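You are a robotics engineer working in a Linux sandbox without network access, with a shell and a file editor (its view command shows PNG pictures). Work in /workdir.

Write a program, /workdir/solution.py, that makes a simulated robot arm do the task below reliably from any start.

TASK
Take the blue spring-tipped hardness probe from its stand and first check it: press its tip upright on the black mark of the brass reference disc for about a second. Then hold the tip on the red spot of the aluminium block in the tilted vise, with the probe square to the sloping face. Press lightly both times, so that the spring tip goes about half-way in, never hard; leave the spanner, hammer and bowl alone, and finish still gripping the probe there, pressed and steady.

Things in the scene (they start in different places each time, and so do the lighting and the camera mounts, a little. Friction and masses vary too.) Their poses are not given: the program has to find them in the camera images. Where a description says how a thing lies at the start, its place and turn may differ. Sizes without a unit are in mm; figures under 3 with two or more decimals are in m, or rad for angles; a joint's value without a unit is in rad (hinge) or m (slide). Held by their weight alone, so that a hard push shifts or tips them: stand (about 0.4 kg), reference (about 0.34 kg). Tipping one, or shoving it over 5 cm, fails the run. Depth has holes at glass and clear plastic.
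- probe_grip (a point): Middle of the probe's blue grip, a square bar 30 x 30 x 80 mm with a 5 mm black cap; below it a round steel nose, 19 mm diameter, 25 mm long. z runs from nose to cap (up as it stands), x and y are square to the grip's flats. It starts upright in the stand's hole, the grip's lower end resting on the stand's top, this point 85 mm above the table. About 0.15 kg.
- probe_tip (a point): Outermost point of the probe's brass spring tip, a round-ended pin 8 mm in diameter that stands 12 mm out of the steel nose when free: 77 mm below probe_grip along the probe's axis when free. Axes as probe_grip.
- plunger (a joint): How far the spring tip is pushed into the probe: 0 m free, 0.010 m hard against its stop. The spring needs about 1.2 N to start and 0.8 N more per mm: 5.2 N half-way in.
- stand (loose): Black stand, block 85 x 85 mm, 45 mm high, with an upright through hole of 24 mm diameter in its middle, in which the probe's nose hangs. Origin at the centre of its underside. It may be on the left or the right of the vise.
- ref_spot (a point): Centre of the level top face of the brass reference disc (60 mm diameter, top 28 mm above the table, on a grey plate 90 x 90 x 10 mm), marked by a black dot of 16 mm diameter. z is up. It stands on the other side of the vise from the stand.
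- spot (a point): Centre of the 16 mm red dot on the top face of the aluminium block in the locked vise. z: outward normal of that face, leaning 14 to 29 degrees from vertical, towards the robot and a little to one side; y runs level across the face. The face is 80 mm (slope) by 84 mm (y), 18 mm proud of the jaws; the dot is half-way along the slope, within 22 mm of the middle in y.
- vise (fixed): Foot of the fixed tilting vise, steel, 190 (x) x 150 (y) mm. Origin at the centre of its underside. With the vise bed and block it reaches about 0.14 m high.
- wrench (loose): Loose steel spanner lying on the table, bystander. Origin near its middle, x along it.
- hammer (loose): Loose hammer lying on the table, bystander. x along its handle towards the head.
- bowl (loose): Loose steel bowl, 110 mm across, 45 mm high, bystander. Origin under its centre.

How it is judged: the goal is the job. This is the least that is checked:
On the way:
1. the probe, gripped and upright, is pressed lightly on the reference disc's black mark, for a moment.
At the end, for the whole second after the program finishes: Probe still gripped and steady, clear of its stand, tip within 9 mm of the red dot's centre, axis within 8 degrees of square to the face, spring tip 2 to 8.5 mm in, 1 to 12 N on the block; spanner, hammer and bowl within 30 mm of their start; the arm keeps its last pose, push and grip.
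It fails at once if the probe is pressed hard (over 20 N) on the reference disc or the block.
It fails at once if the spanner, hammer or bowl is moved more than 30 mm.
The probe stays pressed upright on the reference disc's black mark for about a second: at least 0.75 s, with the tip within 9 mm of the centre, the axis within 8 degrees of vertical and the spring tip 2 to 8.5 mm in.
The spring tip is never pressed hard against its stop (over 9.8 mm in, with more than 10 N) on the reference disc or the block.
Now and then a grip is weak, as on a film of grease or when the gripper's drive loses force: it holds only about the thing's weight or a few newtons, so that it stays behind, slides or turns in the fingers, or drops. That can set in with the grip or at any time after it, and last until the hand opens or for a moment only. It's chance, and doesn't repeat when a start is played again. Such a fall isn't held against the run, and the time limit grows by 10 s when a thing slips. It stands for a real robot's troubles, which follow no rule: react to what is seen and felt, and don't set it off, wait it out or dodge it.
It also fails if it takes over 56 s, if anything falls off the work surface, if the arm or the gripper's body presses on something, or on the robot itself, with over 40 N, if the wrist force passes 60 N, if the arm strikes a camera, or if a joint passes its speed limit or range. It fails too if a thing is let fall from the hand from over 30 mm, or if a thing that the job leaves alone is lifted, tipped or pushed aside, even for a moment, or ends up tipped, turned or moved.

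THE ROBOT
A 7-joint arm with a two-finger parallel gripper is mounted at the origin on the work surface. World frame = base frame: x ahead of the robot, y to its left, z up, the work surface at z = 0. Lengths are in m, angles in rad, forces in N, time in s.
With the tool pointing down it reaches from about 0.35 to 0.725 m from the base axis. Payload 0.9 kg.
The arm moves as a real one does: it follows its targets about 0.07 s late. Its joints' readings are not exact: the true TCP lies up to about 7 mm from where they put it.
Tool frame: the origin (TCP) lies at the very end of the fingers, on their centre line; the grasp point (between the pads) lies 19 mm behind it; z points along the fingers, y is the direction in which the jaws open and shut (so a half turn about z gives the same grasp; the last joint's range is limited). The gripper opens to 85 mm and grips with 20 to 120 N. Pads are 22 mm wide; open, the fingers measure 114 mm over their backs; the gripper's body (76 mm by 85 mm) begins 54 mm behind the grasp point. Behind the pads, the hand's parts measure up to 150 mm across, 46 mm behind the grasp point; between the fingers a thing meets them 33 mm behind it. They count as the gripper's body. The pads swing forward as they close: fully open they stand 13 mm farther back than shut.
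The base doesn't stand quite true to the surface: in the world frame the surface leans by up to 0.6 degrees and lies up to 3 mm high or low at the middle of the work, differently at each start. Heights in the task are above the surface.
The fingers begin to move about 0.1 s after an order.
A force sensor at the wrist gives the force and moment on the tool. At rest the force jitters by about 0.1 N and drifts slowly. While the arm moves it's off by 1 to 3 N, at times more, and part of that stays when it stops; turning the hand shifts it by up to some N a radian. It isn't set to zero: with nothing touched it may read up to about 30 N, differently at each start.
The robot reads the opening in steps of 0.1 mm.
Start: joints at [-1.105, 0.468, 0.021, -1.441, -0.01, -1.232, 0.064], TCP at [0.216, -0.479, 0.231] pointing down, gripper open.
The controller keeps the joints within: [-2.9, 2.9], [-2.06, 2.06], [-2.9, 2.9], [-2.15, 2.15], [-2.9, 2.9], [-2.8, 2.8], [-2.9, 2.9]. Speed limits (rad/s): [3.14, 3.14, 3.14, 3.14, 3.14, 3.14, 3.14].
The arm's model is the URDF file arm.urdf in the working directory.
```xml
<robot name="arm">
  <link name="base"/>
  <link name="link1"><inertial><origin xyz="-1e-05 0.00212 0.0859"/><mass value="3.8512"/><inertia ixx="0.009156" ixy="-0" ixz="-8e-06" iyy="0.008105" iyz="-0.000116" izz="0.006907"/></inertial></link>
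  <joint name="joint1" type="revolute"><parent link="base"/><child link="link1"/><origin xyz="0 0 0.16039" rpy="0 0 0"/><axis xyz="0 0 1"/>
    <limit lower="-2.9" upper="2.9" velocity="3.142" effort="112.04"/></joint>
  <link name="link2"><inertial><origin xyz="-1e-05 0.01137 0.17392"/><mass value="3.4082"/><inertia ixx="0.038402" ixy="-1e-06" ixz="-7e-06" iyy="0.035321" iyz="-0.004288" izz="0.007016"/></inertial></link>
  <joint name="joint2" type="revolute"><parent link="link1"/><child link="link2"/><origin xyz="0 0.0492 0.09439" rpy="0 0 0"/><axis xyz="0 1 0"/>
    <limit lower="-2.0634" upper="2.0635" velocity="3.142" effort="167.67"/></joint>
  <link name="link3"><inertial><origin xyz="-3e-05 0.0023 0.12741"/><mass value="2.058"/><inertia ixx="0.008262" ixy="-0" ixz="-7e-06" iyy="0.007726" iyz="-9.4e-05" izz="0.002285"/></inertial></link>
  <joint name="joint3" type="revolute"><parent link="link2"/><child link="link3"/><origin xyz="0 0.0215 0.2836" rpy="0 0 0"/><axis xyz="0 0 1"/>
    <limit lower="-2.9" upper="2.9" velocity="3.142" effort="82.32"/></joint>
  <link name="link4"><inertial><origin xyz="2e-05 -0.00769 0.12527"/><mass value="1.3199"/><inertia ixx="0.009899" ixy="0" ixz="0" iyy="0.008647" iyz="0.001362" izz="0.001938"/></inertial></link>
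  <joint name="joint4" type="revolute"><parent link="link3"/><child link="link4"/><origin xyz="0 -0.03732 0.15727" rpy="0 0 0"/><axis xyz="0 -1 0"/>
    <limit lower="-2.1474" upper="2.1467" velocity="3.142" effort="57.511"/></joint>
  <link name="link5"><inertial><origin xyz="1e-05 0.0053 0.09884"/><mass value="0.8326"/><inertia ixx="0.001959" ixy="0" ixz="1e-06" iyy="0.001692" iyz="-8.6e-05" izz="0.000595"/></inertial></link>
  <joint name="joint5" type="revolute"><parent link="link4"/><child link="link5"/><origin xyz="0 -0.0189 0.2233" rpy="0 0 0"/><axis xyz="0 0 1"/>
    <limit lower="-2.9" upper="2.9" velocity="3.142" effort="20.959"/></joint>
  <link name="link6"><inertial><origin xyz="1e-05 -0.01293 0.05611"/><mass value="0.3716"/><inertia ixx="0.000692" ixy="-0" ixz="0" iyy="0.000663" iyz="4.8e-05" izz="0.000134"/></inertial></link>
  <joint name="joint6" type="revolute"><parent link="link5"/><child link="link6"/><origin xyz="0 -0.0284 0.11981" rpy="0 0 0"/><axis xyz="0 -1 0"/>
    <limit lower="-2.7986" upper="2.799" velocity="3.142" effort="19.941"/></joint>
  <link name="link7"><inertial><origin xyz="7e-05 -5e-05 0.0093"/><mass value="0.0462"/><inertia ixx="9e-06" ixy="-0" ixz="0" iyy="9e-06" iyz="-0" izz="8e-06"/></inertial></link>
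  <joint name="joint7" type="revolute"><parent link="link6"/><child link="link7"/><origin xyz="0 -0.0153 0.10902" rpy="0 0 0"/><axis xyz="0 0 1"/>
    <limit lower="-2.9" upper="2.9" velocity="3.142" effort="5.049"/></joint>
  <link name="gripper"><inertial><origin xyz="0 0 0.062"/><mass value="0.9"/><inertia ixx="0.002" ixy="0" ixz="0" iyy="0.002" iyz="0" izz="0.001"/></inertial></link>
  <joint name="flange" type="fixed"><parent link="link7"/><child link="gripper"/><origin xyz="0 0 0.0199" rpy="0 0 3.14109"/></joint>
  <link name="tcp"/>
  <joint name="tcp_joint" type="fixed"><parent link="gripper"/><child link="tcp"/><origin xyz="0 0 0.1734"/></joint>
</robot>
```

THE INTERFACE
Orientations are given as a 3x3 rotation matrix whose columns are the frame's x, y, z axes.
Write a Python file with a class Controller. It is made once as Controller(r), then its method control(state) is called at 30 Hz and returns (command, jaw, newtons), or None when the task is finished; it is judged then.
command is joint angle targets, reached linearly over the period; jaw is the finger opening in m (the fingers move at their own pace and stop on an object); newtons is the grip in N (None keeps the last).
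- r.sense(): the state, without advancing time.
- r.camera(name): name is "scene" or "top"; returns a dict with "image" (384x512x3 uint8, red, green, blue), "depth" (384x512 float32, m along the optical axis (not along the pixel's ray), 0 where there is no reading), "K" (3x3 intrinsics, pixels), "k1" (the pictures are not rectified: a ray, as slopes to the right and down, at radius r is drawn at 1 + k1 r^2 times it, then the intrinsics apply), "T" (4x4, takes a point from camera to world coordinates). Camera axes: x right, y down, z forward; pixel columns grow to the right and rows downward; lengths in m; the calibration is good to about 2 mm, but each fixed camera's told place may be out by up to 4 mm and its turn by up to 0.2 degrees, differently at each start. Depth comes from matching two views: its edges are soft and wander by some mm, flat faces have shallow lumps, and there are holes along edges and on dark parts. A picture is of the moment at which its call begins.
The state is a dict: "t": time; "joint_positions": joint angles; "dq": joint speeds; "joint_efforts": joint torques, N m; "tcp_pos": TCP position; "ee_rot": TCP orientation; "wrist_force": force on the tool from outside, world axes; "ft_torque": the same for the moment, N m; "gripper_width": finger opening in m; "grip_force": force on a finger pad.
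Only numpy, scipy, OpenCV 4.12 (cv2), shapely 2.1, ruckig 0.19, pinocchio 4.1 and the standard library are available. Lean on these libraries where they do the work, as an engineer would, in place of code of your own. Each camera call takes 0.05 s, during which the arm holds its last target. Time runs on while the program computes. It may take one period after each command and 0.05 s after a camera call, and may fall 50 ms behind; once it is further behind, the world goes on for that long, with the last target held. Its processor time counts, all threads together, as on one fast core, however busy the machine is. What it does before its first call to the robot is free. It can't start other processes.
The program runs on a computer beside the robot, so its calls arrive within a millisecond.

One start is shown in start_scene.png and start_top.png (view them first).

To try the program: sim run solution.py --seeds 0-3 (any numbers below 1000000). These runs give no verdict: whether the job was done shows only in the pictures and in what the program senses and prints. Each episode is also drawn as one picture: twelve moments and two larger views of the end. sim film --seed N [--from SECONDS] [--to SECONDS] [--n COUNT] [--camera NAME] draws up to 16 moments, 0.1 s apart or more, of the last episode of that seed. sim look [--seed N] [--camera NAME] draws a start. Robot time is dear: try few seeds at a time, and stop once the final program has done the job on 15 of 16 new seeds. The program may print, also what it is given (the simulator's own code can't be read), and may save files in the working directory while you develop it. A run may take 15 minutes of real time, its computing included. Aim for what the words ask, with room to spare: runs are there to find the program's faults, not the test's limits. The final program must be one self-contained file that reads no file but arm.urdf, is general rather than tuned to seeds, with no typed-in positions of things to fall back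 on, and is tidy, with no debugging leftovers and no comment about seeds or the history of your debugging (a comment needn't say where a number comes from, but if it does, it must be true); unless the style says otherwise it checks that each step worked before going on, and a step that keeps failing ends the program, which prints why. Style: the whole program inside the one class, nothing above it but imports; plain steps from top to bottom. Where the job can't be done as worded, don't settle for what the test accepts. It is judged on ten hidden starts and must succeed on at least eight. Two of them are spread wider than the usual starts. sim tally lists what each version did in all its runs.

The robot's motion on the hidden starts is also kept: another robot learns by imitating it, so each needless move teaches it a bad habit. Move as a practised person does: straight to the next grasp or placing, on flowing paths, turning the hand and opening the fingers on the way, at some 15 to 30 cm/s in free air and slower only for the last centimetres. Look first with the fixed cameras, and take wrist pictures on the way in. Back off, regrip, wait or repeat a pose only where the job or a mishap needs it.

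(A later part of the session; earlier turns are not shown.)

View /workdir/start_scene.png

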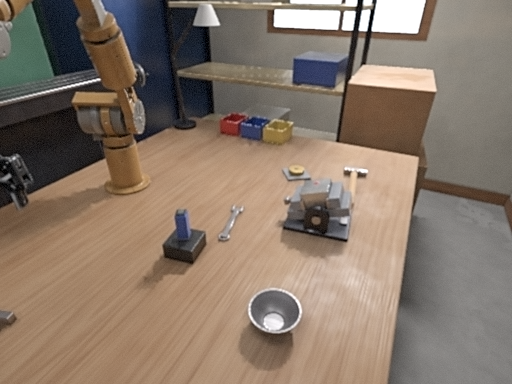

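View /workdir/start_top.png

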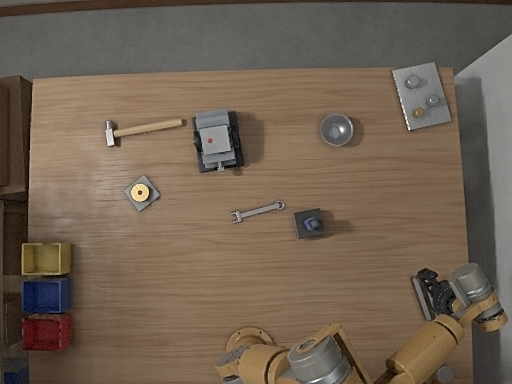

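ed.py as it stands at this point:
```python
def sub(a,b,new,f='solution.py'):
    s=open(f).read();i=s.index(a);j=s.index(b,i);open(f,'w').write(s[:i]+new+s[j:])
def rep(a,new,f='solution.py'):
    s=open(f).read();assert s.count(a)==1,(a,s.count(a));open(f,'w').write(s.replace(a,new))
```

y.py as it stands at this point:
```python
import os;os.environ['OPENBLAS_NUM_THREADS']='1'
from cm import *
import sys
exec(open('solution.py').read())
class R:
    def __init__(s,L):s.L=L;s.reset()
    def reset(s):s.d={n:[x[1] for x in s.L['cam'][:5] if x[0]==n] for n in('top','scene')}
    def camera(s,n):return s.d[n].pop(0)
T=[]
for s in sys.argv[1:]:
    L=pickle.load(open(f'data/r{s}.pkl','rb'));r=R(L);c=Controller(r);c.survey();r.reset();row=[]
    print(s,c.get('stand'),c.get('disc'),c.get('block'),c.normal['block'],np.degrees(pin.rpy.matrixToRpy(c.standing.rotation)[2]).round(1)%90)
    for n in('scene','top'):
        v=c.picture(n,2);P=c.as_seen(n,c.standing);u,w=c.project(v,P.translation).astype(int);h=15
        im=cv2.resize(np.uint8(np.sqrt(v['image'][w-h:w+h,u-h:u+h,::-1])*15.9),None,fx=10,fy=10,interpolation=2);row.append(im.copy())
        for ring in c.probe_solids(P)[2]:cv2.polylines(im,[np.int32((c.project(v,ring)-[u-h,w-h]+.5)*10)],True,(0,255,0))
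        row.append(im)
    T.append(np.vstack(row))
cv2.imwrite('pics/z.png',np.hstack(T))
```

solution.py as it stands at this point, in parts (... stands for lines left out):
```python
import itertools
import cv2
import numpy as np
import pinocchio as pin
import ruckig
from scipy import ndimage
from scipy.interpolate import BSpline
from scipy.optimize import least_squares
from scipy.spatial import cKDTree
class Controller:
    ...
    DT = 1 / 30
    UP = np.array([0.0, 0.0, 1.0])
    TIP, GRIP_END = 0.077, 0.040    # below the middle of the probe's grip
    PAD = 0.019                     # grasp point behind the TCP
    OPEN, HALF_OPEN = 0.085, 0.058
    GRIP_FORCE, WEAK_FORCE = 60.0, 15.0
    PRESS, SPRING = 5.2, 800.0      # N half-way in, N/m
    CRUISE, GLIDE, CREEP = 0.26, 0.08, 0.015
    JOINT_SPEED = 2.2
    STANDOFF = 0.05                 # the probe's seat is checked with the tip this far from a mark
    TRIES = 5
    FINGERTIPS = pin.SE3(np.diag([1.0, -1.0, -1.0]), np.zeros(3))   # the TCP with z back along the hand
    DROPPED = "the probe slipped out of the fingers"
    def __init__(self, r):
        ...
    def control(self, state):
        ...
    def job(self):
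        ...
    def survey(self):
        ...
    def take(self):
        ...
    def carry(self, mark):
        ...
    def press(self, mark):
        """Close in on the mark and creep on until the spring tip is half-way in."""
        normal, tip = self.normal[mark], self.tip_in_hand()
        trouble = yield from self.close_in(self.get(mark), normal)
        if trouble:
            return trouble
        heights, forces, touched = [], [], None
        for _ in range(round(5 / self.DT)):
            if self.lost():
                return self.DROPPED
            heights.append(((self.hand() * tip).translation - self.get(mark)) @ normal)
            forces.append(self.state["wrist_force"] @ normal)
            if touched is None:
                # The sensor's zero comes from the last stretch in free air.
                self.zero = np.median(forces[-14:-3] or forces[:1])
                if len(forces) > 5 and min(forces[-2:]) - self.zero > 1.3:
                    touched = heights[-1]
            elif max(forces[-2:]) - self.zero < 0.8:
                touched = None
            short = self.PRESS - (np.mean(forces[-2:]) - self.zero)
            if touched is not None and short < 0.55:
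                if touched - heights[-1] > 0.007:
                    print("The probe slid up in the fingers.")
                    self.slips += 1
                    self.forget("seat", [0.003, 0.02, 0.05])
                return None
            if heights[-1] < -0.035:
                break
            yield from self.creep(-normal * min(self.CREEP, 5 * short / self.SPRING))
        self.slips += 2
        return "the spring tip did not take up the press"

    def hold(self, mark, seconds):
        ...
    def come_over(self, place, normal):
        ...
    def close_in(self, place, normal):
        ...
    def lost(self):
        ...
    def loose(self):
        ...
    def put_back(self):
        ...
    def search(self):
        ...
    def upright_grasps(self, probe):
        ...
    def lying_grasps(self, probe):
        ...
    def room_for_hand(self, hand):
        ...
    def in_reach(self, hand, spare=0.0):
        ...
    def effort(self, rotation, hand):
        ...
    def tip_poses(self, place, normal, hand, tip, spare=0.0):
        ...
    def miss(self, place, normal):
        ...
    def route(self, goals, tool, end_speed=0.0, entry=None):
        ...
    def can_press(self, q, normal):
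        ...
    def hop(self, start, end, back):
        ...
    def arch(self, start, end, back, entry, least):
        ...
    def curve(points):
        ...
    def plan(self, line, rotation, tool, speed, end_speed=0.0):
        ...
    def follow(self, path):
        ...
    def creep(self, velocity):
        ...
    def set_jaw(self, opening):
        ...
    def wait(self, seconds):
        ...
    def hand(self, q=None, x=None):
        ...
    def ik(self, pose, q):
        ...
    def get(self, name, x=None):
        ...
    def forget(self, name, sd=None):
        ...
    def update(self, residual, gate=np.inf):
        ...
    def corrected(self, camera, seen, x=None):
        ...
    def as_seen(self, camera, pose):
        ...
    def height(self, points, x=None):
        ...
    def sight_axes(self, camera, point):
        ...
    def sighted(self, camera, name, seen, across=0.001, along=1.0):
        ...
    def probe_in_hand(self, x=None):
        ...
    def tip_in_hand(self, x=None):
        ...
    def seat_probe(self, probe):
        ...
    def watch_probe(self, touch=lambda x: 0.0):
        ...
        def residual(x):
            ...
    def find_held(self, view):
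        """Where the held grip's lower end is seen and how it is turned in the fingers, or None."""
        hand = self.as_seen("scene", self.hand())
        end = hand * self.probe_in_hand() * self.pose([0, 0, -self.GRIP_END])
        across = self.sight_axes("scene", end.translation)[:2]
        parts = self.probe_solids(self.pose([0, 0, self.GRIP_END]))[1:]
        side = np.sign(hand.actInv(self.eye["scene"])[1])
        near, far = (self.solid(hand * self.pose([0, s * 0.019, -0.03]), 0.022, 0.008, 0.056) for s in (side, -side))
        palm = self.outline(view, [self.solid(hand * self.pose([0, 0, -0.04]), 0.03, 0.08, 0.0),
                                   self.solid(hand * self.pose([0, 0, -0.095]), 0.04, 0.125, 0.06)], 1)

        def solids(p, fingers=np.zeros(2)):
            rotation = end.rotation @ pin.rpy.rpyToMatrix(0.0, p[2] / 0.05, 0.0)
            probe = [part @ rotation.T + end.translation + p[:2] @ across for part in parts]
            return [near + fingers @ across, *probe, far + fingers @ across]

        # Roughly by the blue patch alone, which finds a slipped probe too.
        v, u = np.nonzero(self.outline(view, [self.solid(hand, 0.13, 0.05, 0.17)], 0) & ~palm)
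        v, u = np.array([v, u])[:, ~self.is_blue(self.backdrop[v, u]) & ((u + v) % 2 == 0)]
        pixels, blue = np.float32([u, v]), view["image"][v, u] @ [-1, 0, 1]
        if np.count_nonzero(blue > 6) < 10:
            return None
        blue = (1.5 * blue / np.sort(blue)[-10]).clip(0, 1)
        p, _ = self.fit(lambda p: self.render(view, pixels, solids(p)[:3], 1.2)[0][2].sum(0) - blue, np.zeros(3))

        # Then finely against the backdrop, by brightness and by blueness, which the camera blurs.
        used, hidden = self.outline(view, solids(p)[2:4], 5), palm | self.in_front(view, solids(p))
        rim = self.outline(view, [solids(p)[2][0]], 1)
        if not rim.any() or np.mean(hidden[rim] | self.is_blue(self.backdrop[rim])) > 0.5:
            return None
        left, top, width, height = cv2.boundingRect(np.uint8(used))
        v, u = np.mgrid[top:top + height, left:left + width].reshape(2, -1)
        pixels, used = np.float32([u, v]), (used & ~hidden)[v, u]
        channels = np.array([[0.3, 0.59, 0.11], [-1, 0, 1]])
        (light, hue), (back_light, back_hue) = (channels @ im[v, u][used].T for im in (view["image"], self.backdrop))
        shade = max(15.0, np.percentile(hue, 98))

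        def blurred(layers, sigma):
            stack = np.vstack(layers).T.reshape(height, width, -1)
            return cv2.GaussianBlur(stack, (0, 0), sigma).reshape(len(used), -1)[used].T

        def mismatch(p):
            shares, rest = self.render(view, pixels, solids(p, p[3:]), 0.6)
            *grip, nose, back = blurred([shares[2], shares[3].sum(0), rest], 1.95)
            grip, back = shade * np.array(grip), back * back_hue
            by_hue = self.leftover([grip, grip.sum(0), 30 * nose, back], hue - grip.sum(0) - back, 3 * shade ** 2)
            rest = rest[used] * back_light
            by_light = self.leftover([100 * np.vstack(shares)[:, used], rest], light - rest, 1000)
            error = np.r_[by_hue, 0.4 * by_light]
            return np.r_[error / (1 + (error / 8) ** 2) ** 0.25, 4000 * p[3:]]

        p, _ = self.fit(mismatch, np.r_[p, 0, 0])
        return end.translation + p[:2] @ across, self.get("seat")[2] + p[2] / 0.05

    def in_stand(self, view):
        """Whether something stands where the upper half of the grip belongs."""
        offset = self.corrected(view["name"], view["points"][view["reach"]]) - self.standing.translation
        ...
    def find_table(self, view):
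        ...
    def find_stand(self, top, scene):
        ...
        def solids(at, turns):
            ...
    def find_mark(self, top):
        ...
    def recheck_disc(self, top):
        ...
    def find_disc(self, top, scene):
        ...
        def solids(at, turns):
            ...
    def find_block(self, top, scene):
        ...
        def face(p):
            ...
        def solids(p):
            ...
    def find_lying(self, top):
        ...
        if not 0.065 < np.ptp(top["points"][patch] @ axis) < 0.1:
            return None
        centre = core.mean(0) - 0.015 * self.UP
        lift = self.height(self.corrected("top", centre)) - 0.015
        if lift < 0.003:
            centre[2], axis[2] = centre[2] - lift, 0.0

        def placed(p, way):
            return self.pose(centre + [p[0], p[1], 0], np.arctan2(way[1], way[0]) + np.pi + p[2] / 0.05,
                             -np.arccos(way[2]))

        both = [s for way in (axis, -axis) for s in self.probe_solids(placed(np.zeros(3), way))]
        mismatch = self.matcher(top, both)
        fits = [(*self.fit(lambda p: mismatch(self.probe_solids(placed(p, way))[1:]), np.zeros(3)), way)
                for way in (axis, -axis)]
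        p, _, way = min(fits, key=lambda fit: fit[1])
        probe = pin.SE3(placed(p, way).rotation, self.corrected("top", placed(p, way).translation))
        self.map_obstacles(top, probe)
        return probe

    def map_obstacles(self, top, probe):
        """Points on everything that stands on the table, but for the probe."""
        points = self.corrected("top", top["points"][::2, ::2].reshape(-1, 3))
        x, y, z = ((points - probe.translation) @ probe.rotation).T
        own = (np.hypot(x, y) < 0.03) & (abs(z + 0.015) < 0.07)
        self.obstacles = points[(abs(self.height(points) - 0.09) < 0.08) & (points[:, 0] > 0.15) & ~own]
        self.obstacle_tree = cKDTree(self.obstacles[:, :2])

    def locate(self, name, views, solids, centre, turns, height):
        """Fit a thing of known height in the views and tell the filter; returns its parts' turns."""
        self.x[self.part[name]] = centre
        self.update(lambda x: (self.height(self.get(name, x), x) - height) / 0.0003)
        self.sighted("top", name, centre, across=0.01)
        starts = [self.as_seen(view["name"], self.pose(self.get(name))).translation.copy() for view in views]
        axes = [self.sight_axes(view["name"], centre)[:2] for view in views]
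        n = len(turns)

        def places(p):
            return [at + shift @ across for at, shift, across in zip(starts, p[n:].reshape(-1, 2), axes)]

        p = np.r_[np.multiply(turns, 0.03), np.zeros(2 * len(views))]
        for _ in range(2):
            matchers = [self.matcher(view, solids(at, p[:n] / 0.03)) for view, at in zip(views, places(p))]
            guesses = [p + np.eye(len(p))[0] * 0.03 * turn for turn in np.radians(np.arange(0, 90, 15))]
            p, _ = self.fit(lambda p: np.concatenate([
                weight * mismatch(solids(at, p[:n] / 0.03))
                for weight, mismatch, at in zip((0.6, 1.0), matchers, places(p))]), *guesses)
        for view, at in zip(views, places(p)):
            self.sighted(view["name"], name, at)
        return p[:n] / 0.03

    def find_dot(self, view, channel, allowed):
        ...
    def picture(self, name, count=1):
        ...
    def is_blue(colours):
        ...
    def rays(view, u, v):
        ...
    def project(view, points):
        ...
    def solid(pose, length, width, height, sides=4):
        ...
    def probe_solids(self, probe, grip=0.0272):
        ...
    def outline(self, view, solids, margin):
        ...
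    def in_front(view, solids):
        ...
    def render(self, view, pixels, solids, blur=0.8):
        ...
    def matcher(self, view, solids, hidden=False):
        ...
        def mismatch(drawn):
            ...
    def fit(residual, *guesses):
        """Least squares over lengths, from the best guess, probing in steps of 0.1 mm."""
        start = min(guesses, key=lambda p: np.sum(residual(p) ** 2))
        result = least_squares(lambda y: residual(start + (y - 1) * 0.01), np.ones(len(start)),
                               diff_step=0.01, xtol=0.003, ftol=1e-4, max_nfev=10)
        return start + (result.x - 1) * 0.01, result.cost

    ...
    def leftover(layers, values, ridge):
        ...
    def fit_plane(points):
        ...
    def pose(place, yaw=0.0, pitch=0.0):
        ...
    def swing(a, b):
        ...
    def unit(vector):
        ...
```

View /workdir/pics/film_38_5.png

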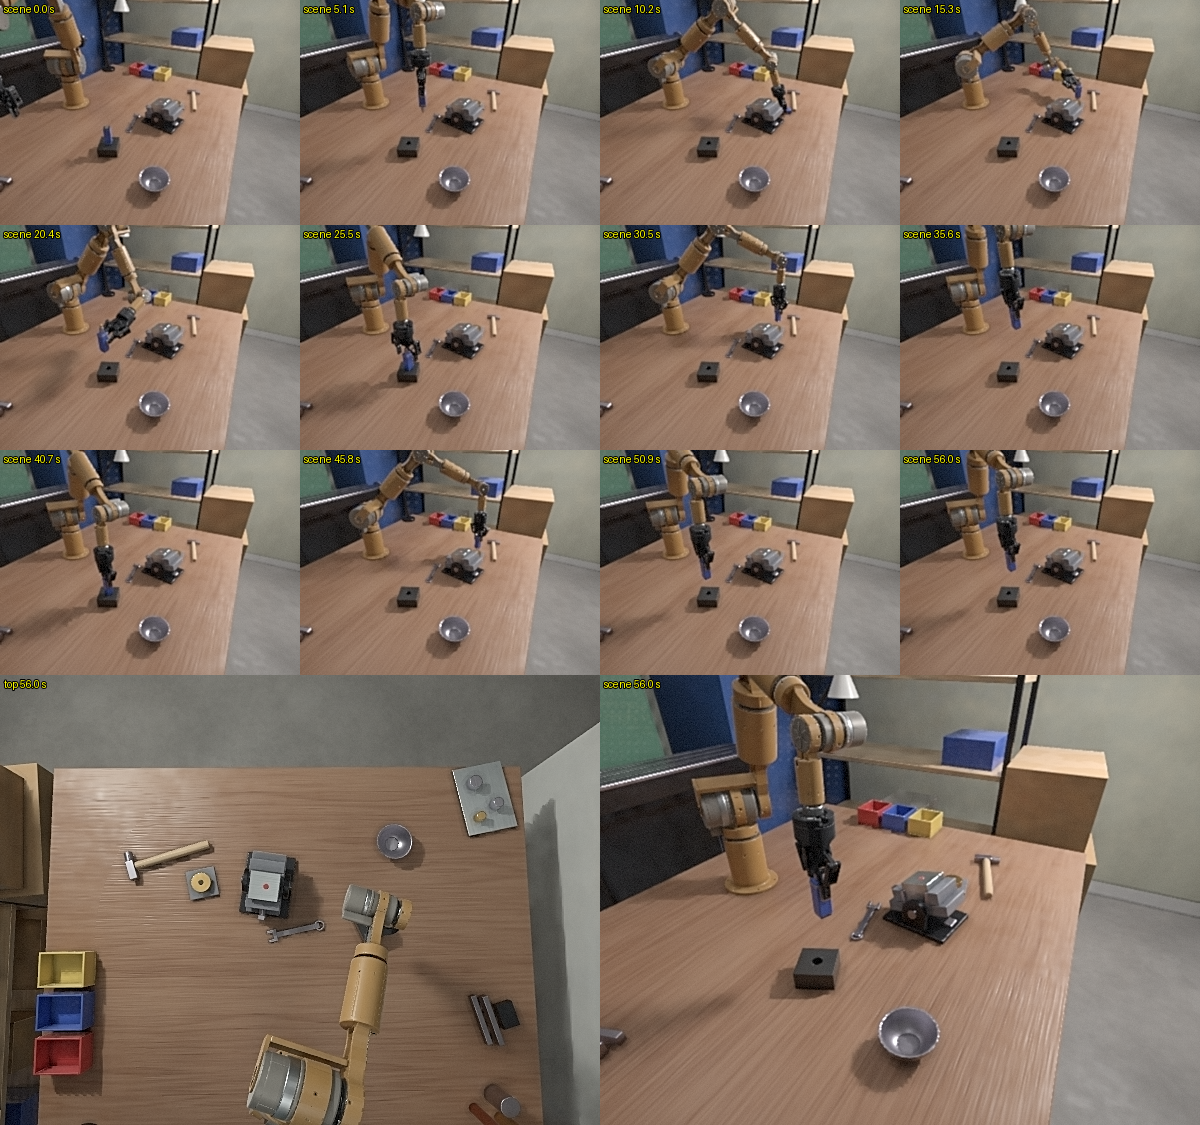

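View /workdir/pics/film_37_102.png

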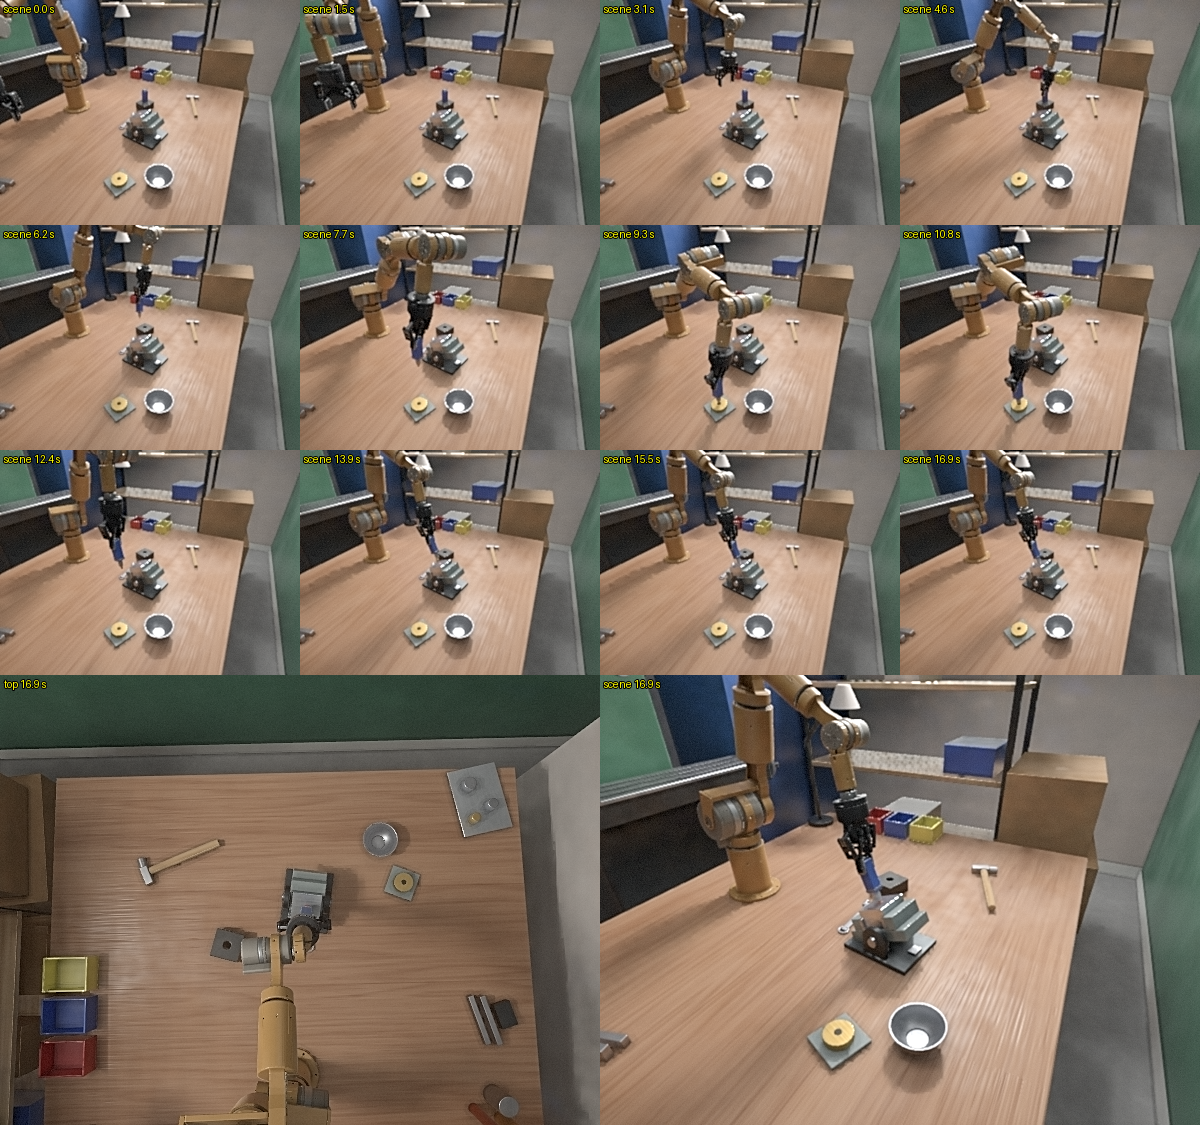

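```bash
cd /workdir; cat > ly.py <<'E'
exec(open('y.py').read().split('T=[]')[0])
T=[]
for s in sys.argv[1:]:
    L=pickle.load(open(f'data/r{s}.pkl','rb'));r=R(L);c=Controller(r);c.survey();r.reset();t0=c.picture('top',3)
    r.d={'top':[x[1] for x in L['cam'] if x[0]=='top'][-2:]};v=c.picture('top',2);P=c.as_seen('top',c.find_lying(v))
    z=np.arange(-80,81,8)/1e3;u,w=c.project(v,P.translation+.01*c.UP+z[:,None]*P.rotation[:,2]).round().astype(int).T
    print(s,P.rotation[:,2],(cv2.blur(t0['depth']-v['depth'],(3,3))[w,u]*1e3).round());print('   ',abs(t0['image']-v['image']).sum(2)[w,u].round())
    u,w=u[10],w[10];h=32;im=cv2.resize(np.uint8(v['image'][w-h:w+h,u-h:u+h,::-1]),None,fx=7,fy=7,interpolation=2)
    for so in c.probe_solids(P)[2:]:cv2.polylines(im,[cv2.convexHull(np.int32((c.project(v,so.reshape(-1,3))-[u-h,w-h]+.5)*7))],True,(0,255,0))
    d=cv2.applyColorMap(np.uint8(((t0['depth']-v['depth'])[w-h:w+h,u-h:u+h]*7e3).clip(0,255)),cv2.COLORMAP_TURBO)
    T.append(np.vstack([im,cv2.resize(d,None,fx=7,fy=7,interpolation=0)]))
cv2.imwrite('pics/z.png',np.hstack(T))
E
python ly.py 2 3 5 6
```

View /workdir/pics/z.png

```text
2 [0.6233 0.782  0.    ] [  -1.   -0.    1.    6.   12.   19.   28.   31.   31.   31.   31.   36.  725.  774.  290.  360.  593. 1007.  702.  550.  552.]
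    [ 59.  94. 171.  39.  65.  58.  89. 109. 142. 142. 135. 135. 122. 141. 336. 260. 253. 145.  82.  75.  56.]
3 [-0.6216 -0.7833  0.    ] [ 2.  9. 12. 20. 22. 24. 29. 31. 30. 30. 30. 30. 31. 32. 30. 23.  4. -1. -1. -2. -2.]
    [ 38. 110.  26.  86.  70.  80.  98. 142. 152. 155. 142. 138. 146. 139. 124. 197.  68.  58.  48.  48.  26.]
5 [0.4137 0.9104 0.    ] [  5.   7.  15.  20.  23.  25.  28.  31.  30.  31.  32.  31.  30.  46. 724. 547. 252. 283. 285. 252.  43.]
    [ 48. 162. 215. 121.  51.  69. 154. 111. 143. 132. 137. 146. 137. 123. 114. 255.  61.  47.  71. 131.  13.]
6 [ 0.4959 -0.8684  0.    ] [  3.  10.  17.  22.  22.  28.  29.  29.  30.  29.  30.  30.  29.  31.  30.  28. 288.   1.  -1.  -1.   1.]
    [ 45.  28. 208. 294. 128.  88. 100. 124. 127. 131. 123. 130. 131. 126. 116. 119. 102.  70.   4.  34.  12.]
```

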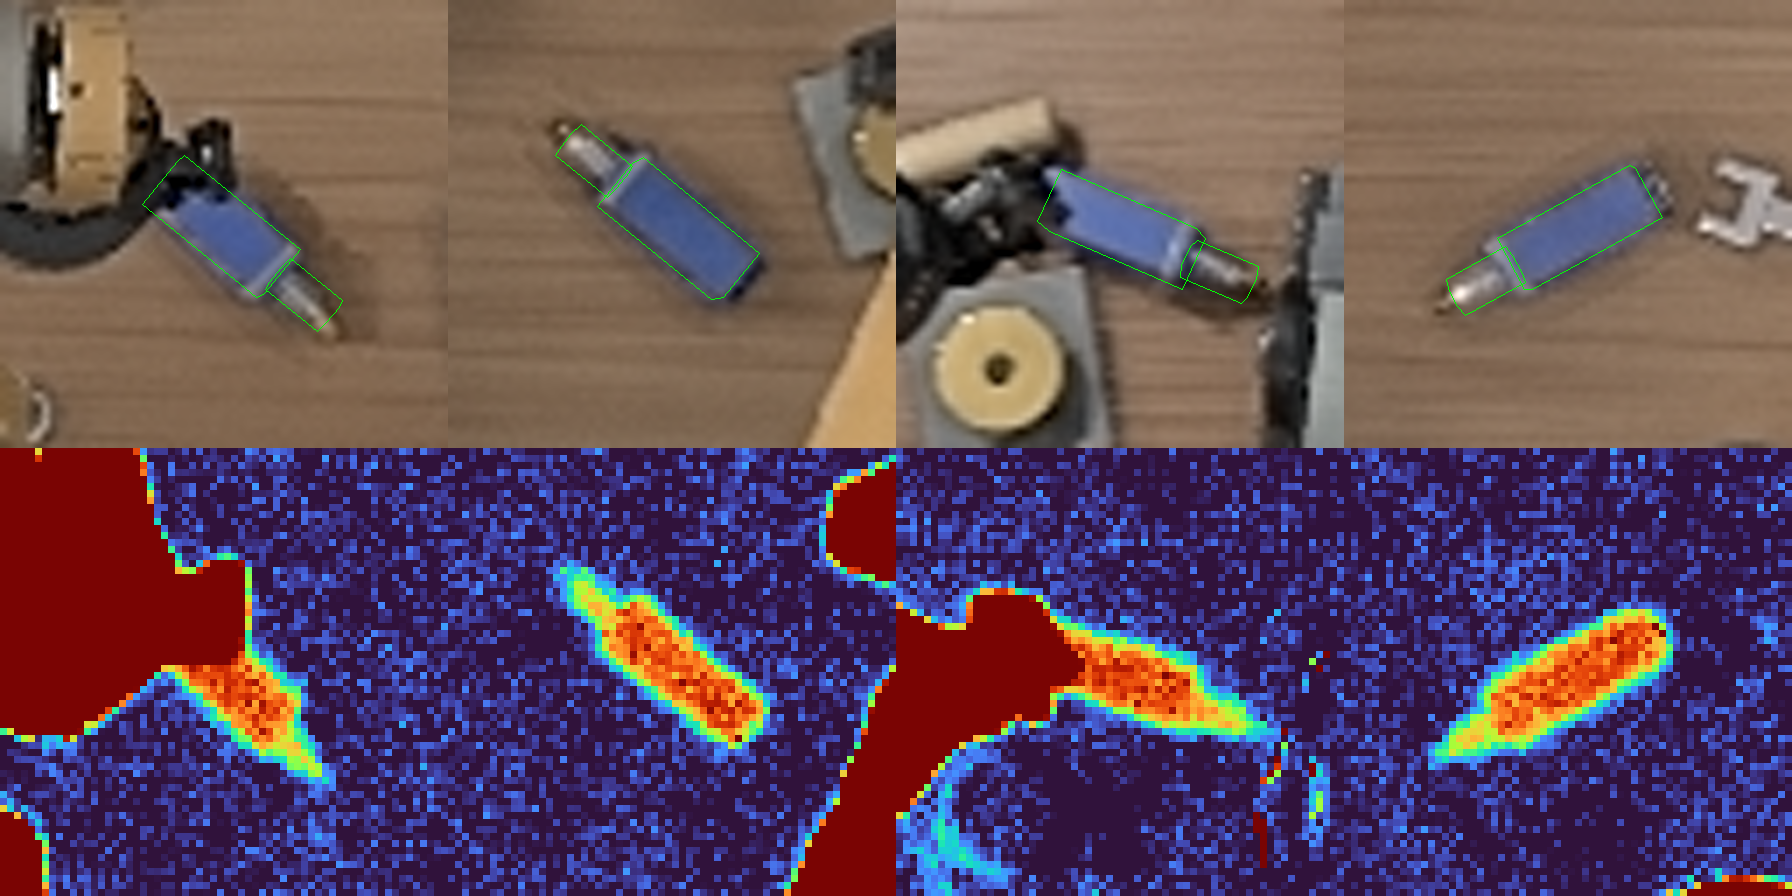

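```bash
cd /workdir; python - <<'E'
from ed import *
sub('        def placed(p, way):','    def map_obstacles','''        def risen(way):
            """How much nearer the camera it has become just beyond one end of the grip."""
            beyond = centre + 0.01 * self.UP + np.outer(np.linspace(0.052, 0.068, 7), way)
            u, v = np.int32(self.project(top, beyond).round()).T
            return np.median(self.first_depth[v, u] - top["depth"][v, u])

        cap = min(axis, -axis, key=risen)       # the nose sticks out at the other end

        def placed(p):
            return self.pose(centre + [p[0], p[1], 0], np.arctan2(-cap[1], -cap[0]) + p[2] / self.LEVER,
                             -np.arccos(cap[2]))

        around = [self.solid(placed(np.zeros(3)), 0.03, 0.04, 0.15)]
        if np.any(points[self.outline(top, around, 1), 2] > 0.18):
            return None
        mismatch = self.matcher(top, around)
        probe = placed(self.fit(lambda p: mismatch(self.probe_solids(placed(p))[1:]), np.zeros(3)))
        return pin.SE3(probe.rotation, self.corrected("top", probe.translation))

''')
s=open('solution.py').read()
s=s.replace('p, _ = self.fit(','p = self.fit(').replace('* 0.01, result.cost','* 0.01').replace('] / 0.05','] / self.LEVER').replace('p[:n] / 0.03','p[:n] / self.LEVER').replace('np.multiply(turns, 0.03)','np.multiply(turns, self.LEVER)').replace('* 0.03 * turn','* self.LEVER * turn')
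s=s.replace('    TRIES = 5\n','    LEVER = 0.04                    # the picture fits treat a turn as an arc of this radius\n    TRIES = 5\n')
open('solution.py','w').write(s)
rep('''        self.slips += 2
''','''        if touched is None:
            raise RuntimeError(f"the tip met nothing where the {mark} was seen")
        self.slips += 2
''')
E
python ly.py 3 6 | grep '^[36]' | cut -c1-40; awk 'length>120{print FILENAME":"NR}' solution.py; sed -n 1,500p solution.py
```

```text
solution.py:346
import itertools

import cv2
import numpy as np
import pinocchio as pin
import ruckig
from scipy import ndimage
from scipy.interpolate import BSpline
from scipy.optimize import least_squares
from scipy.spatial import cKDTree


class Controller:
    """Takes the hardness probe, presses it on the reference disc, then holds it on the block.

    The steps are generators that yield once per control period. Things are located by fitting
    simple solids to the pictures. One Kalman filter holds their places together with the errors
    of the cameras and the joints and the probe's seat in the hand.
    """

    DT = 1 / 30
    UP = np.array([0.0, 0.0, 1.0])
    TIP, GRIP_END = 0.077, 0.040    # below the middle of the probe's grip
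    PAD = 0.019                     # grasp point behind the TCP
    OPEN, HALF_OPEN = 0.085, 0.058
    GRIP_FORCE, WEAK_FORCE = 60.0, 15.0
    PRESS, SPRING = 5.2, 800.0      # N half-way in, N/m
    CRUISE, GLIDE, CREEP = 0.26, 0.08, 0.015
    JOINT_SPEED = 2.2
    STANDOFF = 0.05                 # the probe's seat is checked with the tip this far from a mark
    LEVER = 0.04                    # the picture fits treat a turn as an arc of this radius
    TRIES = 5
    FINGERTIPS = pin.SE3(np.diag([1.0, -1.0, -1.0]), np.zeros(3))   # the TCP with z back along the hand
    DROPPED = "the probe slipped out of the fingers"

    def __init__(self, r):
        cv2.setNumThreads(1)
        self.r = r
        self.model = pin.buildModelFromUrdf("arm.urdf")
        self.data = self.model.createData()
        self.tcp = self.model.getFrameId("tcp")
        self.limits = self.model.upperPositionLimit - 0.025

        # The filter's unknowns, with their standard deviations before anything is seen.
        camera = [0.0025] * 3 + [0.002] * 3 + [0.007]       # shift, turn, depth scale
        self.prior = {"top": camera, "scene": camera, "joints": [0.004] * 7, "play": [0.001] * 3,
                      "table": [0.006, 0.006, 0.003], "stand": [1.0] * 3, "disc": [1.0] * 3,
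                      "block": [1.0] * 3, "seat": [0.02, 0.02, 0.3]}    # seat: x, z, turn about y
        ends = np.cumsum([len(sd) for sd in self.prior.values()])
        self.part = {k: slice(e - len(sd), e) for (k, sd), e in zip(self.prior.items(), ends)}
        self.x = np.zeros(ends[-1])
        self.cov = np.diag(np.concatenate(list(self.prior.values())) ** 2)

        self.eye, self.pixel_rays = {}, {}
        self.q = None
        self.speed = 0.0
        self.jaw = self.OPEN
        self.holding = False
        self.astray = False         # whether the probe, when not held, may be out of its stand
        self.slips = 0              # times the probe has moved in the present grip
        self.in_sight = True        # whether the last look at the held probe found it
        self.normal = {"disc": self.UP}
        self.steps = self.job()

    def control(self, state):
        self.state = state
        if self.q is None:
            self.q = self.home = np.array(state["joint_positions"])
        try:
            next(self.steps)
        except StopIteration:
            return None
        except RuntimeError as why:
            print(f"Stopped: {why}.")
            return None
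        return self.q.copy(), self.jaw, self.GRIP_FORCE

    # ------------------------------------------------------------------ the job
    # A step returns None if it worked, and otherwise what went wrong.

    def job(self):
        self.survey()
        for mark, seconds in (("disc", 1.0), ("block", 0.5)):
            for _ in range(self.TRIES):
                trouble = ((yield from self.take())
                           or (yield from self.carry(mark))
                           or (yield from self.press(mark))
                           or (yield from self.hold(mark, seconds)))
                if not trouble:
                    break
                print(f"{self.state['t']:.1f} s, {mark}: {trouble}.")
            else:
                raise RuntimeError(f"no good press on the {mark} in {self.TRIES} tries")
        print("Done: the probe is checked and pressed on the red spot.")

    def survey(self):
        """Find the table, the probe and both marks before the arm moves."""
        top, scene = self.picture("top", 3), self.picture("scene", 2)
        for view in (top, scene):
            self.find_table(view)
        self.find_stand(top, scene)
        self.find_disc(top, scene)
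        self.find_block(top, scene)
        self.map_obstacles(top, self.standing)
        probe = self.outline(scene, self.probe_solids(self.as_seen("scene", self.standing))[:3], 3)
        self.backdrop = np.float32(cv2.inpaint(np.uint8(scene["image"]), np.uint8(probe), 2, cv2.INPAINT_NS))

    def take(self):
        """Get a firm grip on the probe, unless the hand has one already."""
        if self.holding:
            if not self.loose():
                return None
            trouble = yield from self.put_back()
            if trouble:
                return trouble
        if self.jaw == 0.0:
            yield from self.set_jaw(self.OPEN)
        fallen = (yield from self.search()) if self.astray else None
        self.astray = fallen is not None
        self.jaw = self.HALF_OPEN if self.astray else self.OPEN
        grasps = self.lying_grasps(fallen) if self.astray else self.upright_grasps(self.standing)
        trouble = yield from self.follow(self.route(grasps, self.FINGERTIPS))
        if trouble:
            return trouble
        yield from self.set_jaw(0.0)
        if not 0.026 < self.state["gripper_width"] < 0.042:
            self.astray = True
            return "the fingers did not close on the probe's grip"
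        if self.state["grip_force"] < self.WEAK_FORCE:
            return "the fingers closed weakly"
        self.holding = True
        self.seat_probe(fallen if self.astray else self.standing)
        self.slips = 0
        return None

    def carry(self, mark):
        """Bring the tip over the mark, and see on the way in how the probe sits in the hand."""
        trouble = yield from self.come_over(self.get(mark), self.normal[mark])
        if trouble:
            self.slips += 1     # a grip that keeps failing here is exchanged for a fresh one
        elif self.loose():
            yield from self.wait(0.2)
            return "the grip is loose"
        return trouble

    def press(self, mark):
        """Close in on the mark and creep on until the spring tip is half-way in."""
        normal, tip = self.normal[mark], self.tip_in_hand()
        trouble = yield from self.close_in(self.get(mark), normal)
        if trouble:
            return trouble
        heights, forces, touched = [], [], None
        for _ in range(round(5 / self.DT)):
            if self.lost():
                return self.DROPPED
            heights.append(((self.hand() * tip).translation - self.get(mark)) @ normal)
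            forces.append(self.state["wrist_force"] @ normal)
            if touched is None:
                # The sensor's zero comes from the last stretch in free air.
                self.zero = np.median(forces[-14:-3] or forces[:1])
                if len(forces) > 5 and min(forces[-2:]) - self.zero > 1.3:
                    touched = heights[-1]
            elif max(forces[-2:]) - self.zero < 0.8:
                touched = None
            short = self.PRESS - (np.mean(forces[-2:]) - self.zero)
            if touched is not None and short < 0.55:
                if touched - heights[-1] > 0.007:
                    print("The probe slid up in the fingers.")
                    self.slips += 1
                    self.forget("seat", [0.003, 0.02, 0.05])
                return None
            if heights[-1] < -0.035:
                break
            yield from self.creep(-normal * min(self.CREEP, 5 * short / self.SPRING))
        if touched is None:
            raise RuntimeError(f"the tip met nothing where the {mark} was seen")
        self.slips += 2
        return "the spring tip did not take up the press"

    def hold(self, mark, seconds):
        """Stay pressed, and check that the press is light, steady, on the mark and square."""
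        normal, forces = self.normal[mark], []
        for step in range(round(seconds / self.DT)):
            yield
            if self.lost():
                return self.DROPPED
            forces.append(self.state["wrist_force"] @ normal - self.zero)
            excess = np.mean(forces[-4:]) - self.PRESS
            if abs(excess) > 1.6:
                return "the press did not stay steady"
            if step == 8:
                sunk = 0.005 + excess / self.SPRING
                self.watch_probe(lambda x: ((self.hand(x=x) * self.tip_in_hand(x)).translation
                                            - self.get(mark, x)) @ normal + sunk)
                off, lean = self.miss(self.get(mark), normal)
                if off > 0.005 or lean > np.radians(4):
                    return f"the tip is {off * 1000:.0f} mm off and leans {np.degrees(lean):.0f} degrees"
        return "the grip is weak" if self.state["grip_force"] < self.WEAK_FORCE else None

    def come_over(self, place, normal):
        """Carry the tip to the standoff over a place, and square up again if the probe has turned."""
        self.cov[self.part["play"], self.part["play"]] += np.diag(self.prior["play"]) ** 2
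        for _ in range(2):
            tip = self.tip_in_hand()
            path = self.route(self.tip_poses(place, normal, self.hand(self.q), tip), tip, self.GLIDE)
            trouble = yield from self.follow(path)
            if trouble:
                return trouble
            self.watch_probe()
            off, lean = self.miss(place, normal)
            if off < 0.02 and lean < 0.2:
                return None
        return "the probe keeps turning in the fingers"

    def close_in(self, place, normal):
        """Glide on from the standoff, to be centred and at creeping speed just short of the place."""
        tip = self.tip_in_hand()
        now = self.hand(self.q) * tip
        end = place + normal * (0.007 if self.in_sight else 0.025)
        path = self.plan(self.hop(now.translation, end, normal),
                         self.swing(now.rotation[:, 2], normal) @ now.rotation, tip, self.GLIDE, self.CREEP)
        return (yield from self.follow(path))

    # ------------------------------------------------------------------ after a slip

    def lost(self):
        if self.holding and self.state["gripper_width"] < 0.015:
            self.holding, self.astray = False, True
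            return True
        return False

    def loose(self):
        """Whether the grip is weak, keeps slipping, or is down to the end of the probe."""
        return self.state["grip_force"] < self.WEAK_FORCE or self.slips > 1 or self.get("seat")[1] > 0.03

    def put_back(self):
        """Stand the probe in its hole for a fresh grip, feeling round if the nose meets the rim."""
        pushed = (self.standing.translation - self.get("stand")) * [1, 1, 0]
        pushed *= 1 - 0.0025 / max(0.0025, np.linalg.norm(pushed))      # less the play in the hole
        hole = self.get("stand") + pushed - self.GRIP_END * self.UP
        for offset in 0.0035 * np.array([[0, 0, 0], [0, 1, 0], [0, -1, 0], [1, 0, 0], [-1, 0, 0]]):
            trouble = ((yield from self.come_over(hole + offset, self.UP))
                       or (yield from self.close_in(hole + offset, self.UP)))
            if trouble:
                return trouble
            forces, depth = [], 0.0
            while depth < 0.042 and (len(forces) < 6 or forces[-1] - np.median(forces[:6]) < 3):
                yield from self.creep(-1.5 * self.CREEP * self.UP)
                forces.append(self.state["wrist_force"][2])
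                depth = hole[2] - (self.hand() * self.tip_in_hand()).translation[2]
            self.q = self.ik(self.hand(), self.q)
            self.watch_probe()
            probe = self.hand() * self.probe_in_hand()
            if probe.translation[2] - self.get("stand")[2] < 0.012:
                self.standing = pin.SE3(self.swing(probe.rotation[:, 2], self.UP) @ probe.rotation,
                                        hole + offset + self.GRIP_END * self.UP)
                self.holding = self.astray = False
                return None
        return "the probe would not go back into its stand"

    def search(self):
        """Pose of the fallen probe, or None if it is in its stand. The arm moves aside if it hides it."""
        hand = self.hand(self.q)
        drawn_in = pin.SE3(self.swing(hand.rotation[:, 2], -self.UP) @ hand.rotation,
                           0.36 * self.unit(hand.translation * [1, 1, 0]) + 0.28 * self.UP)
        for aside in (None, drawn_in, self.hand(self.home)):
            if aside is not None:
                turned = [aside * self.FINGERTIPS * self.pose([0, 0, 0], turn) for turn in (0, 1.5, -1.5)]
                yield from self.follow(self.route(turned, self.FINGERTIPS, entry=0.02))
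            if self.in_stand(self.picture("scene")):
                return None
            top = self.picture("top", 2)
            probe = self.find_lying(top)
            if probe is not None:
                self.map_obstacles(top, probe)
                self.recheck_disc(top)
                return probe
        raise RuntimeError("the dropped probe is nowhere in view")

    # ------------------------------------------------------------------ grasps and goals

    def upright_grasps(self, probe):
        """Poses of the fingertips on the standing probe, best first.

        The hand slants only as much as it takes to have both marks in easy reach. Jaws that
        shut along the scene camera's line of sight come first: the probe can then only slide
        or turn across the picture, where that shows.
        """
        hand = self.hand(self.q)
        swung = self.swing(hand.translation * [1, 1, 0], probe.translation * [1, 1, 0]) @ hand.rotation
        for spare in (0.02, 0.0):
            for slant in np.radians([0, 12, 22, 32]):
                options = []
                for yaw, pitch in itertools.product(np.arange(4) * np.pi / 2, {slant, -slant}):
                    grasp = probe * self.pose([0, 0, 0.025], yaw, pitch) * self.pose([0, 0, -self.PAD])
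                    hand = grasp * self.FINGERTIPS
                    tip = hand.inverse() * probe * self.pose([0, 0, -self.TIP])
                    cost = self.effort(swung, hand) if self.in_reach(hand) else np.inf
                    for mark in ("disc", "block"):
                        pose = next(self.tip_poses(self.get(mark), self.normal[mark], hand, tip, spare), None)
                        if pose is None:
                            cost = np.inf
                            break
                        cost, hand = cost + self.effort(hand.rotation, pose * tip.inverse()), pose * tip.inverse()
                    if cost < np.inf:
                        options.append((cost, grasp))
                yield from (grasp for _, grasp in sorted(options, key=lambda option: option[0]))

    def lying_grasps(self, probe):
        """Grasps on a lying probe (x up), slanted towards its cap so it can be used as gripped."""
        jaws = -self.hand(self.q).rotation[:, 1]
        for slant in np.radians([45, 57, 70, 80, 90]):
            for along in (0.015, 0.0, -0.015):
                lift = self.PAD * np.sin(slant) + 0.011 * np.cos(slant) - 0.011
                grasp = probe * self.pose([lift, 0, along], 0, slant) * self.pose([0, 0, -self.PAD])
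                if self.room_for_hand(grasp * self.FINGERTIPS):
                    yield from sorted([grasp, grasp * self.pose([0, 0, 0], np.pi)],
                                      key=lambda g: -g.rotation[:, 1] @ jaws)

    def room_for_hand(self, hand):
        """Whether the fingers, knuckles and wrist at a TCP pose are clear of things and the table."""
        x, y, z = ((self.obstacles - hand.translation) @ hand.rotation).T
        fingers = (abs(x) < 0.014) & (abs(y) < max(self.jaw, 0.03) / 2 + 0.017) & (z < 0.0)
        knuckles = (abs(x) < 0.024) & (abs(y) < 0.078) & (z < -0.05)
        body = np.hypot(x, y) < np.interp(-z, [0.06, 0.07, 0.2, 0.25], [0, 0.052, 0.052, 0.1])
        return (np.count_nonzero((fingers | knuckles | body) & (z > -0.35)) < 4
                and hand.act(-0.3 * self.UP)[2] > 0.1)

    def in_reach(self, hand, spare=0.0):
        """Whether the wrist is as far from the shoulder as the elbow's range allows."""
        wrist, shoulder = hand.act(-0.302 * self.UP), 0.255 * self.UP
        return 0.395 + spare < np.linalg.norm(wrist - shoulder) < 0.78 - spare / 2

    def effort(self, rotation, hand):
        """The turn from a rotation to a TCP pose, plus a penalty if a slip would not show there."""
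        sight = self.unit((hand.translation - self.eye["scene"]) * [1, 1, 0])
        return np.linalg.norm(pin.log3(hand.rotation @ rotation.T)) + 8 * max(0, 0.6 - abs(hand.rotation[:, 1] @ sight))

    def tip_poses(self, place, normal, hand, tip, spare=0.0):
        """Standoff poses of the tip over a place, least effort from the given hand pose first."""
        now = (hand * tip).rotation
        square = pin.SE3(self.swing(now[:, 2], normal) @ now, place + self.STANDOFF * normal)
        poses = [square * self.pose([0, 0, 0], turn) for turn in np.radians(np.arange(-180, 180, 15))]
        for pose in sorted(poses, key=lambda pose: self.effort(hand.rotation, pose * tip.inverse())):
            pressed = pose * self.pose([0, 0, -self.STANDOFF - 0.005]) * tip.inverse()
            if self.in_reach(pose * tip.inverse(), spare) and self.in_reach(pressed, spare) and self.room_for_hand(pressed):
                yield pose

    def miss(self, place, normal):
        """How far the tip is to the side of a place, and how far the probe leans from square."""
        tip = self.hand() * self.tip_in_hand()
        return (np.linalg.norm(np.cross(tip.translation - place, normal)),
                np.arccos(min(1.0, tip.rotation[:, 2] @ normal)))

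    # ------------------------------------------------------------------ motion

    def route(self, goals, tool, end_speed=0.0, entry=None):
        """Path of a frame in the hand to the first goal within reach, arriving down its z; or None."""
        start = (self.hand(self.q) * tool).translation
        for goal in goals:
            end, back = goal.translation, goal.rotation[:, 2]
            if np.linalg.norm(np.cross(start - end, back)) < 0.06:
                self.speed = 0.0
                ways = [(self.hop(start, end, back), 0.0)]
            else:
                ways = ((self.arch(start, end, back, entry or (0.05 if self.holding else 0.11), least), end_speed)
                        for least in (0.0, 0.1))
            for line, last_speed in ways:
                path = self.plan(line, goal.rotation, tool, self.CRUISE, last_speed)
                if path and (not self.holding or self.can_press(path[-1][0], back)):
                    return path
        return None

    def can_press(self, q, normal):
        """Whether the arm can go on from the standoff at joints q until the tip is pressed."""
        pose = self.hand(q)
        for _ in range(6):
            pose.translation -= normal * (self.STANDOFF + 0.01) / 6
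            q = self.ik(pose, q)
        return np.all(abs(q) < self.limits) and q[3] < -0.3

    def hop(self, start, end, back):
        """A short way along `back` or against it, with the sideways part done at its upper end."""
        drop = (start - end) @ back
        if drop < -0.015:
            return self.curve([start, start - 0.2 * drop * back, start - 0.8 * drop * back, end])
        drop = max(drop, np.linalg.norm(np.cross(start - end, back)))
        return self.curve([start, 0.5 * start + 0.5 * end + 0.3 * drop * back, end + 0.6 * drop * back,
                           end + 0.2 * drop * back, end])

    def arch(self, start, end, back, entry, least):
        """The lowest smooth arch that clears what stands on the way; a held probe rises straight first."""
        rise = [start + 0.03 * self.UP, start + 0.065 * self.UP] if self.holding else []
        for extra in least + np.arange(0.0, 0.16, 0.015):
            over = end + back * entry + extra * self.UP
            knee = 0.85 * start + 0.15 * over
            radius = np.linalg.norm(knee[:2])
            knee[:2] *= np.clip(radius, 0.52 if least else 0.4, 0.66) / radius      # in easy reach
            knee[2] = max(over[2], start[2] + (0.1 if self.holding else 0.0))
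            line = self.curve([start, *rise, knee, over, end + back * 0.01, end])
            far = np.minimum(*(np.linalg.norm((line - p)[:, :2], axis=1) for p in (start, end))) > 0.04
            below = self.obstacle_tree.query_ball_point(line[far, :2], 0.04)
            if all(z > self.obstacles[i, 2].max(initial=0.0) + 0.04 for z, i in zip(line[far, 2], below)):
                break
        return line

    @staticmethod
    def curve(points):
        knots = np.r_[0, 0, np.linspace(0, 1, len(points) - 1), 1, 1]
        return BSpline(knots, np.array(points), 2)(np.linspace(0, 1, 150))

    def plan(self, line, rotation, tool, speed, end_speed=0.0):
        """(joints, speed) per period to take the tool along a line, turning on the way; or None."""
        first = (self.hand(self.q) * tool).rotation
        turn = pin.log3(rotation @ first.T)
        arc = np.r_[0, np.cumsum(np.linalg.norm(np.diff(line, axis=0), axis=1))]
        length = max(arc[-1], 0.05 * np.linalg.norm(turn), 0.005)
        arc *= length / (arc[-1] + 1e-12)
        margin = 0.05 if length > 0.2 else 0.0      # no turning at the ends of a long way
        span = length - 2 * margin
        speed = min(speed, span / (np.linalg.norm(turn) + 1e-9))
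        ask, timing = ruckig.InputParameter(1), ruckig.Trajectory(1)
        ask.current_velocity = [min(self.speed, speed)]
        ask.target_position, ask.target_velocity = [length], [min(end_speed, speed)]
        ask.max_velocity, ask.max_acceleration, ask.max_jerk = [speed], [0.6], [3.0]
        ruckig.Ruckig(1).calculate(ask, timing)

        q, path, to_hand = self.q, [], tool.inverse()
        for t in np.linspace(0, timing.duration, max(2, round(timing.duration / self.DT) + 1))[1:]:
            (s,), (v,), _ = timing.at_time(t)
            f = min(1.0, max(0.0, (s - margin) / span))
            pose = pin.SE3(pin.exp3(turn * f * f * (3 - 2 * f)) @ first,
                           np.array([np.interp(s, arc, c) for c in line.T])) * to_hand
            last, q = q, self.ik(pose, q)
            if (np.any(abs(q) > self.limits) or abs(q - last).max() > 0.2
                    or np.linalg.norm(self.hand(q).translation - pose.translation) > 0.001
                    or s > 0.05 and not self.room_for_hand(pose)):
                return None
            periods = 1 + int(abs(q - last).max() / (self.JOINT_SPEED * self.DT))
            path += [(last + (q - last) * (k + 1) / periods, v / periods) for k in range(periods)]
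        return path

    def follow(self, path):
        """Run along a path, but brake if the probe is lost on the way."""
        if path is None:
            return "the hand has no free way to its goal"
        for q, self.speed in path:
            step, self.q = q - self.q, q
            yield
            if self.lost():
                for share in np.linspace(0.85, 0, 7):
                    self.q, self.speed = self.q + share * step, 0.0
                    yield
                return self.DROPPED
        return None

    def creep(self, velocity):
        """Go straight on for one period."""
        hand = self.hand(self.q)
        self.q = self.ik(pin.SE3(hand.rotation, hand.translation + velocity * self.DT), self.q)
        self.speed = 0.0
        yield

    def set_jaw(self, opening):
        """Open or shut the fingers and wait until they stand still."""
        self.jaw, widths = opening, []
        while len(widths) < 8 or (np.ptp(widths[-3:]) > 0.0003 and len(widths) < 60):
            yield
            widths.append(self.state["gripper_width"])

    def wait(self, seconds):
        self.speed = 0.0
        for _ in range(round(seconds / self.DT)):
            yield

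    def hand(self, q=None, x=None):
        """Best estimate of the true TCP pose at joints q (by default, as they read now)."""
        q = self.state["joint_positions"] if q is None else q
        pin.framesForwardKinematics(self.model, self.data, q + self.get("joints", x))
        pose = self.data.oMf[self.tcp]
        return pin.SE3(pose.rotation, pose.translation + self.get("play", x))

    def ik(self, pose, q):
        ease = np.array([1, 1, 0.15, 1, 1, 1, 1])       # sparing joint 3 keeps the elbow up
        ease[4:] = ((self.limits - abs(q))[4:] / 0.7).clip(0.1, 1) ** 2     # wrist joints near their ends
        for _ in range(3):
            now = self.hand(q)
            error = np.concatenate([pose.translation - now.translation, pin.log3(pose.rotation @ now.rotation.T)])
            J = pin.computeFrameJacobian(self.model, self.data, q, self.tcp, pin.LOCAL_WORLD_ALIGNED)
            q = q + ease * (J.T @ np.linalg.solve(J * ease @ J.T + 1e-5 * np.eye(6), error))
        return q

    # ------------------------------------------------------------------ the filter

    def get(self, name, x=None):
        return (self.x if x is None else x)[self.part[name]]

    def forget(self, name, sd=None):
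        part = self.part[name]
        self.cov[part, :] = self.cov[:, part] = 0.0
Traceback (most recent call last):
  File "/workdir/ly.py", line 5, in <module>
    r.d={'top':[x[1] for x in L['cam'] if x[0]=='top'][-2:]};v=c.picture('top',2);P=c.as_seen('top',c.find_lying(v))
                                                                                                    ~~~~~~~~~~~~^^^
  File "<string>", line 763, in find_lying
  File "<string>", line 761, in risen
AttributeError: 'Controller' object has no attribute 'first_depth'
```

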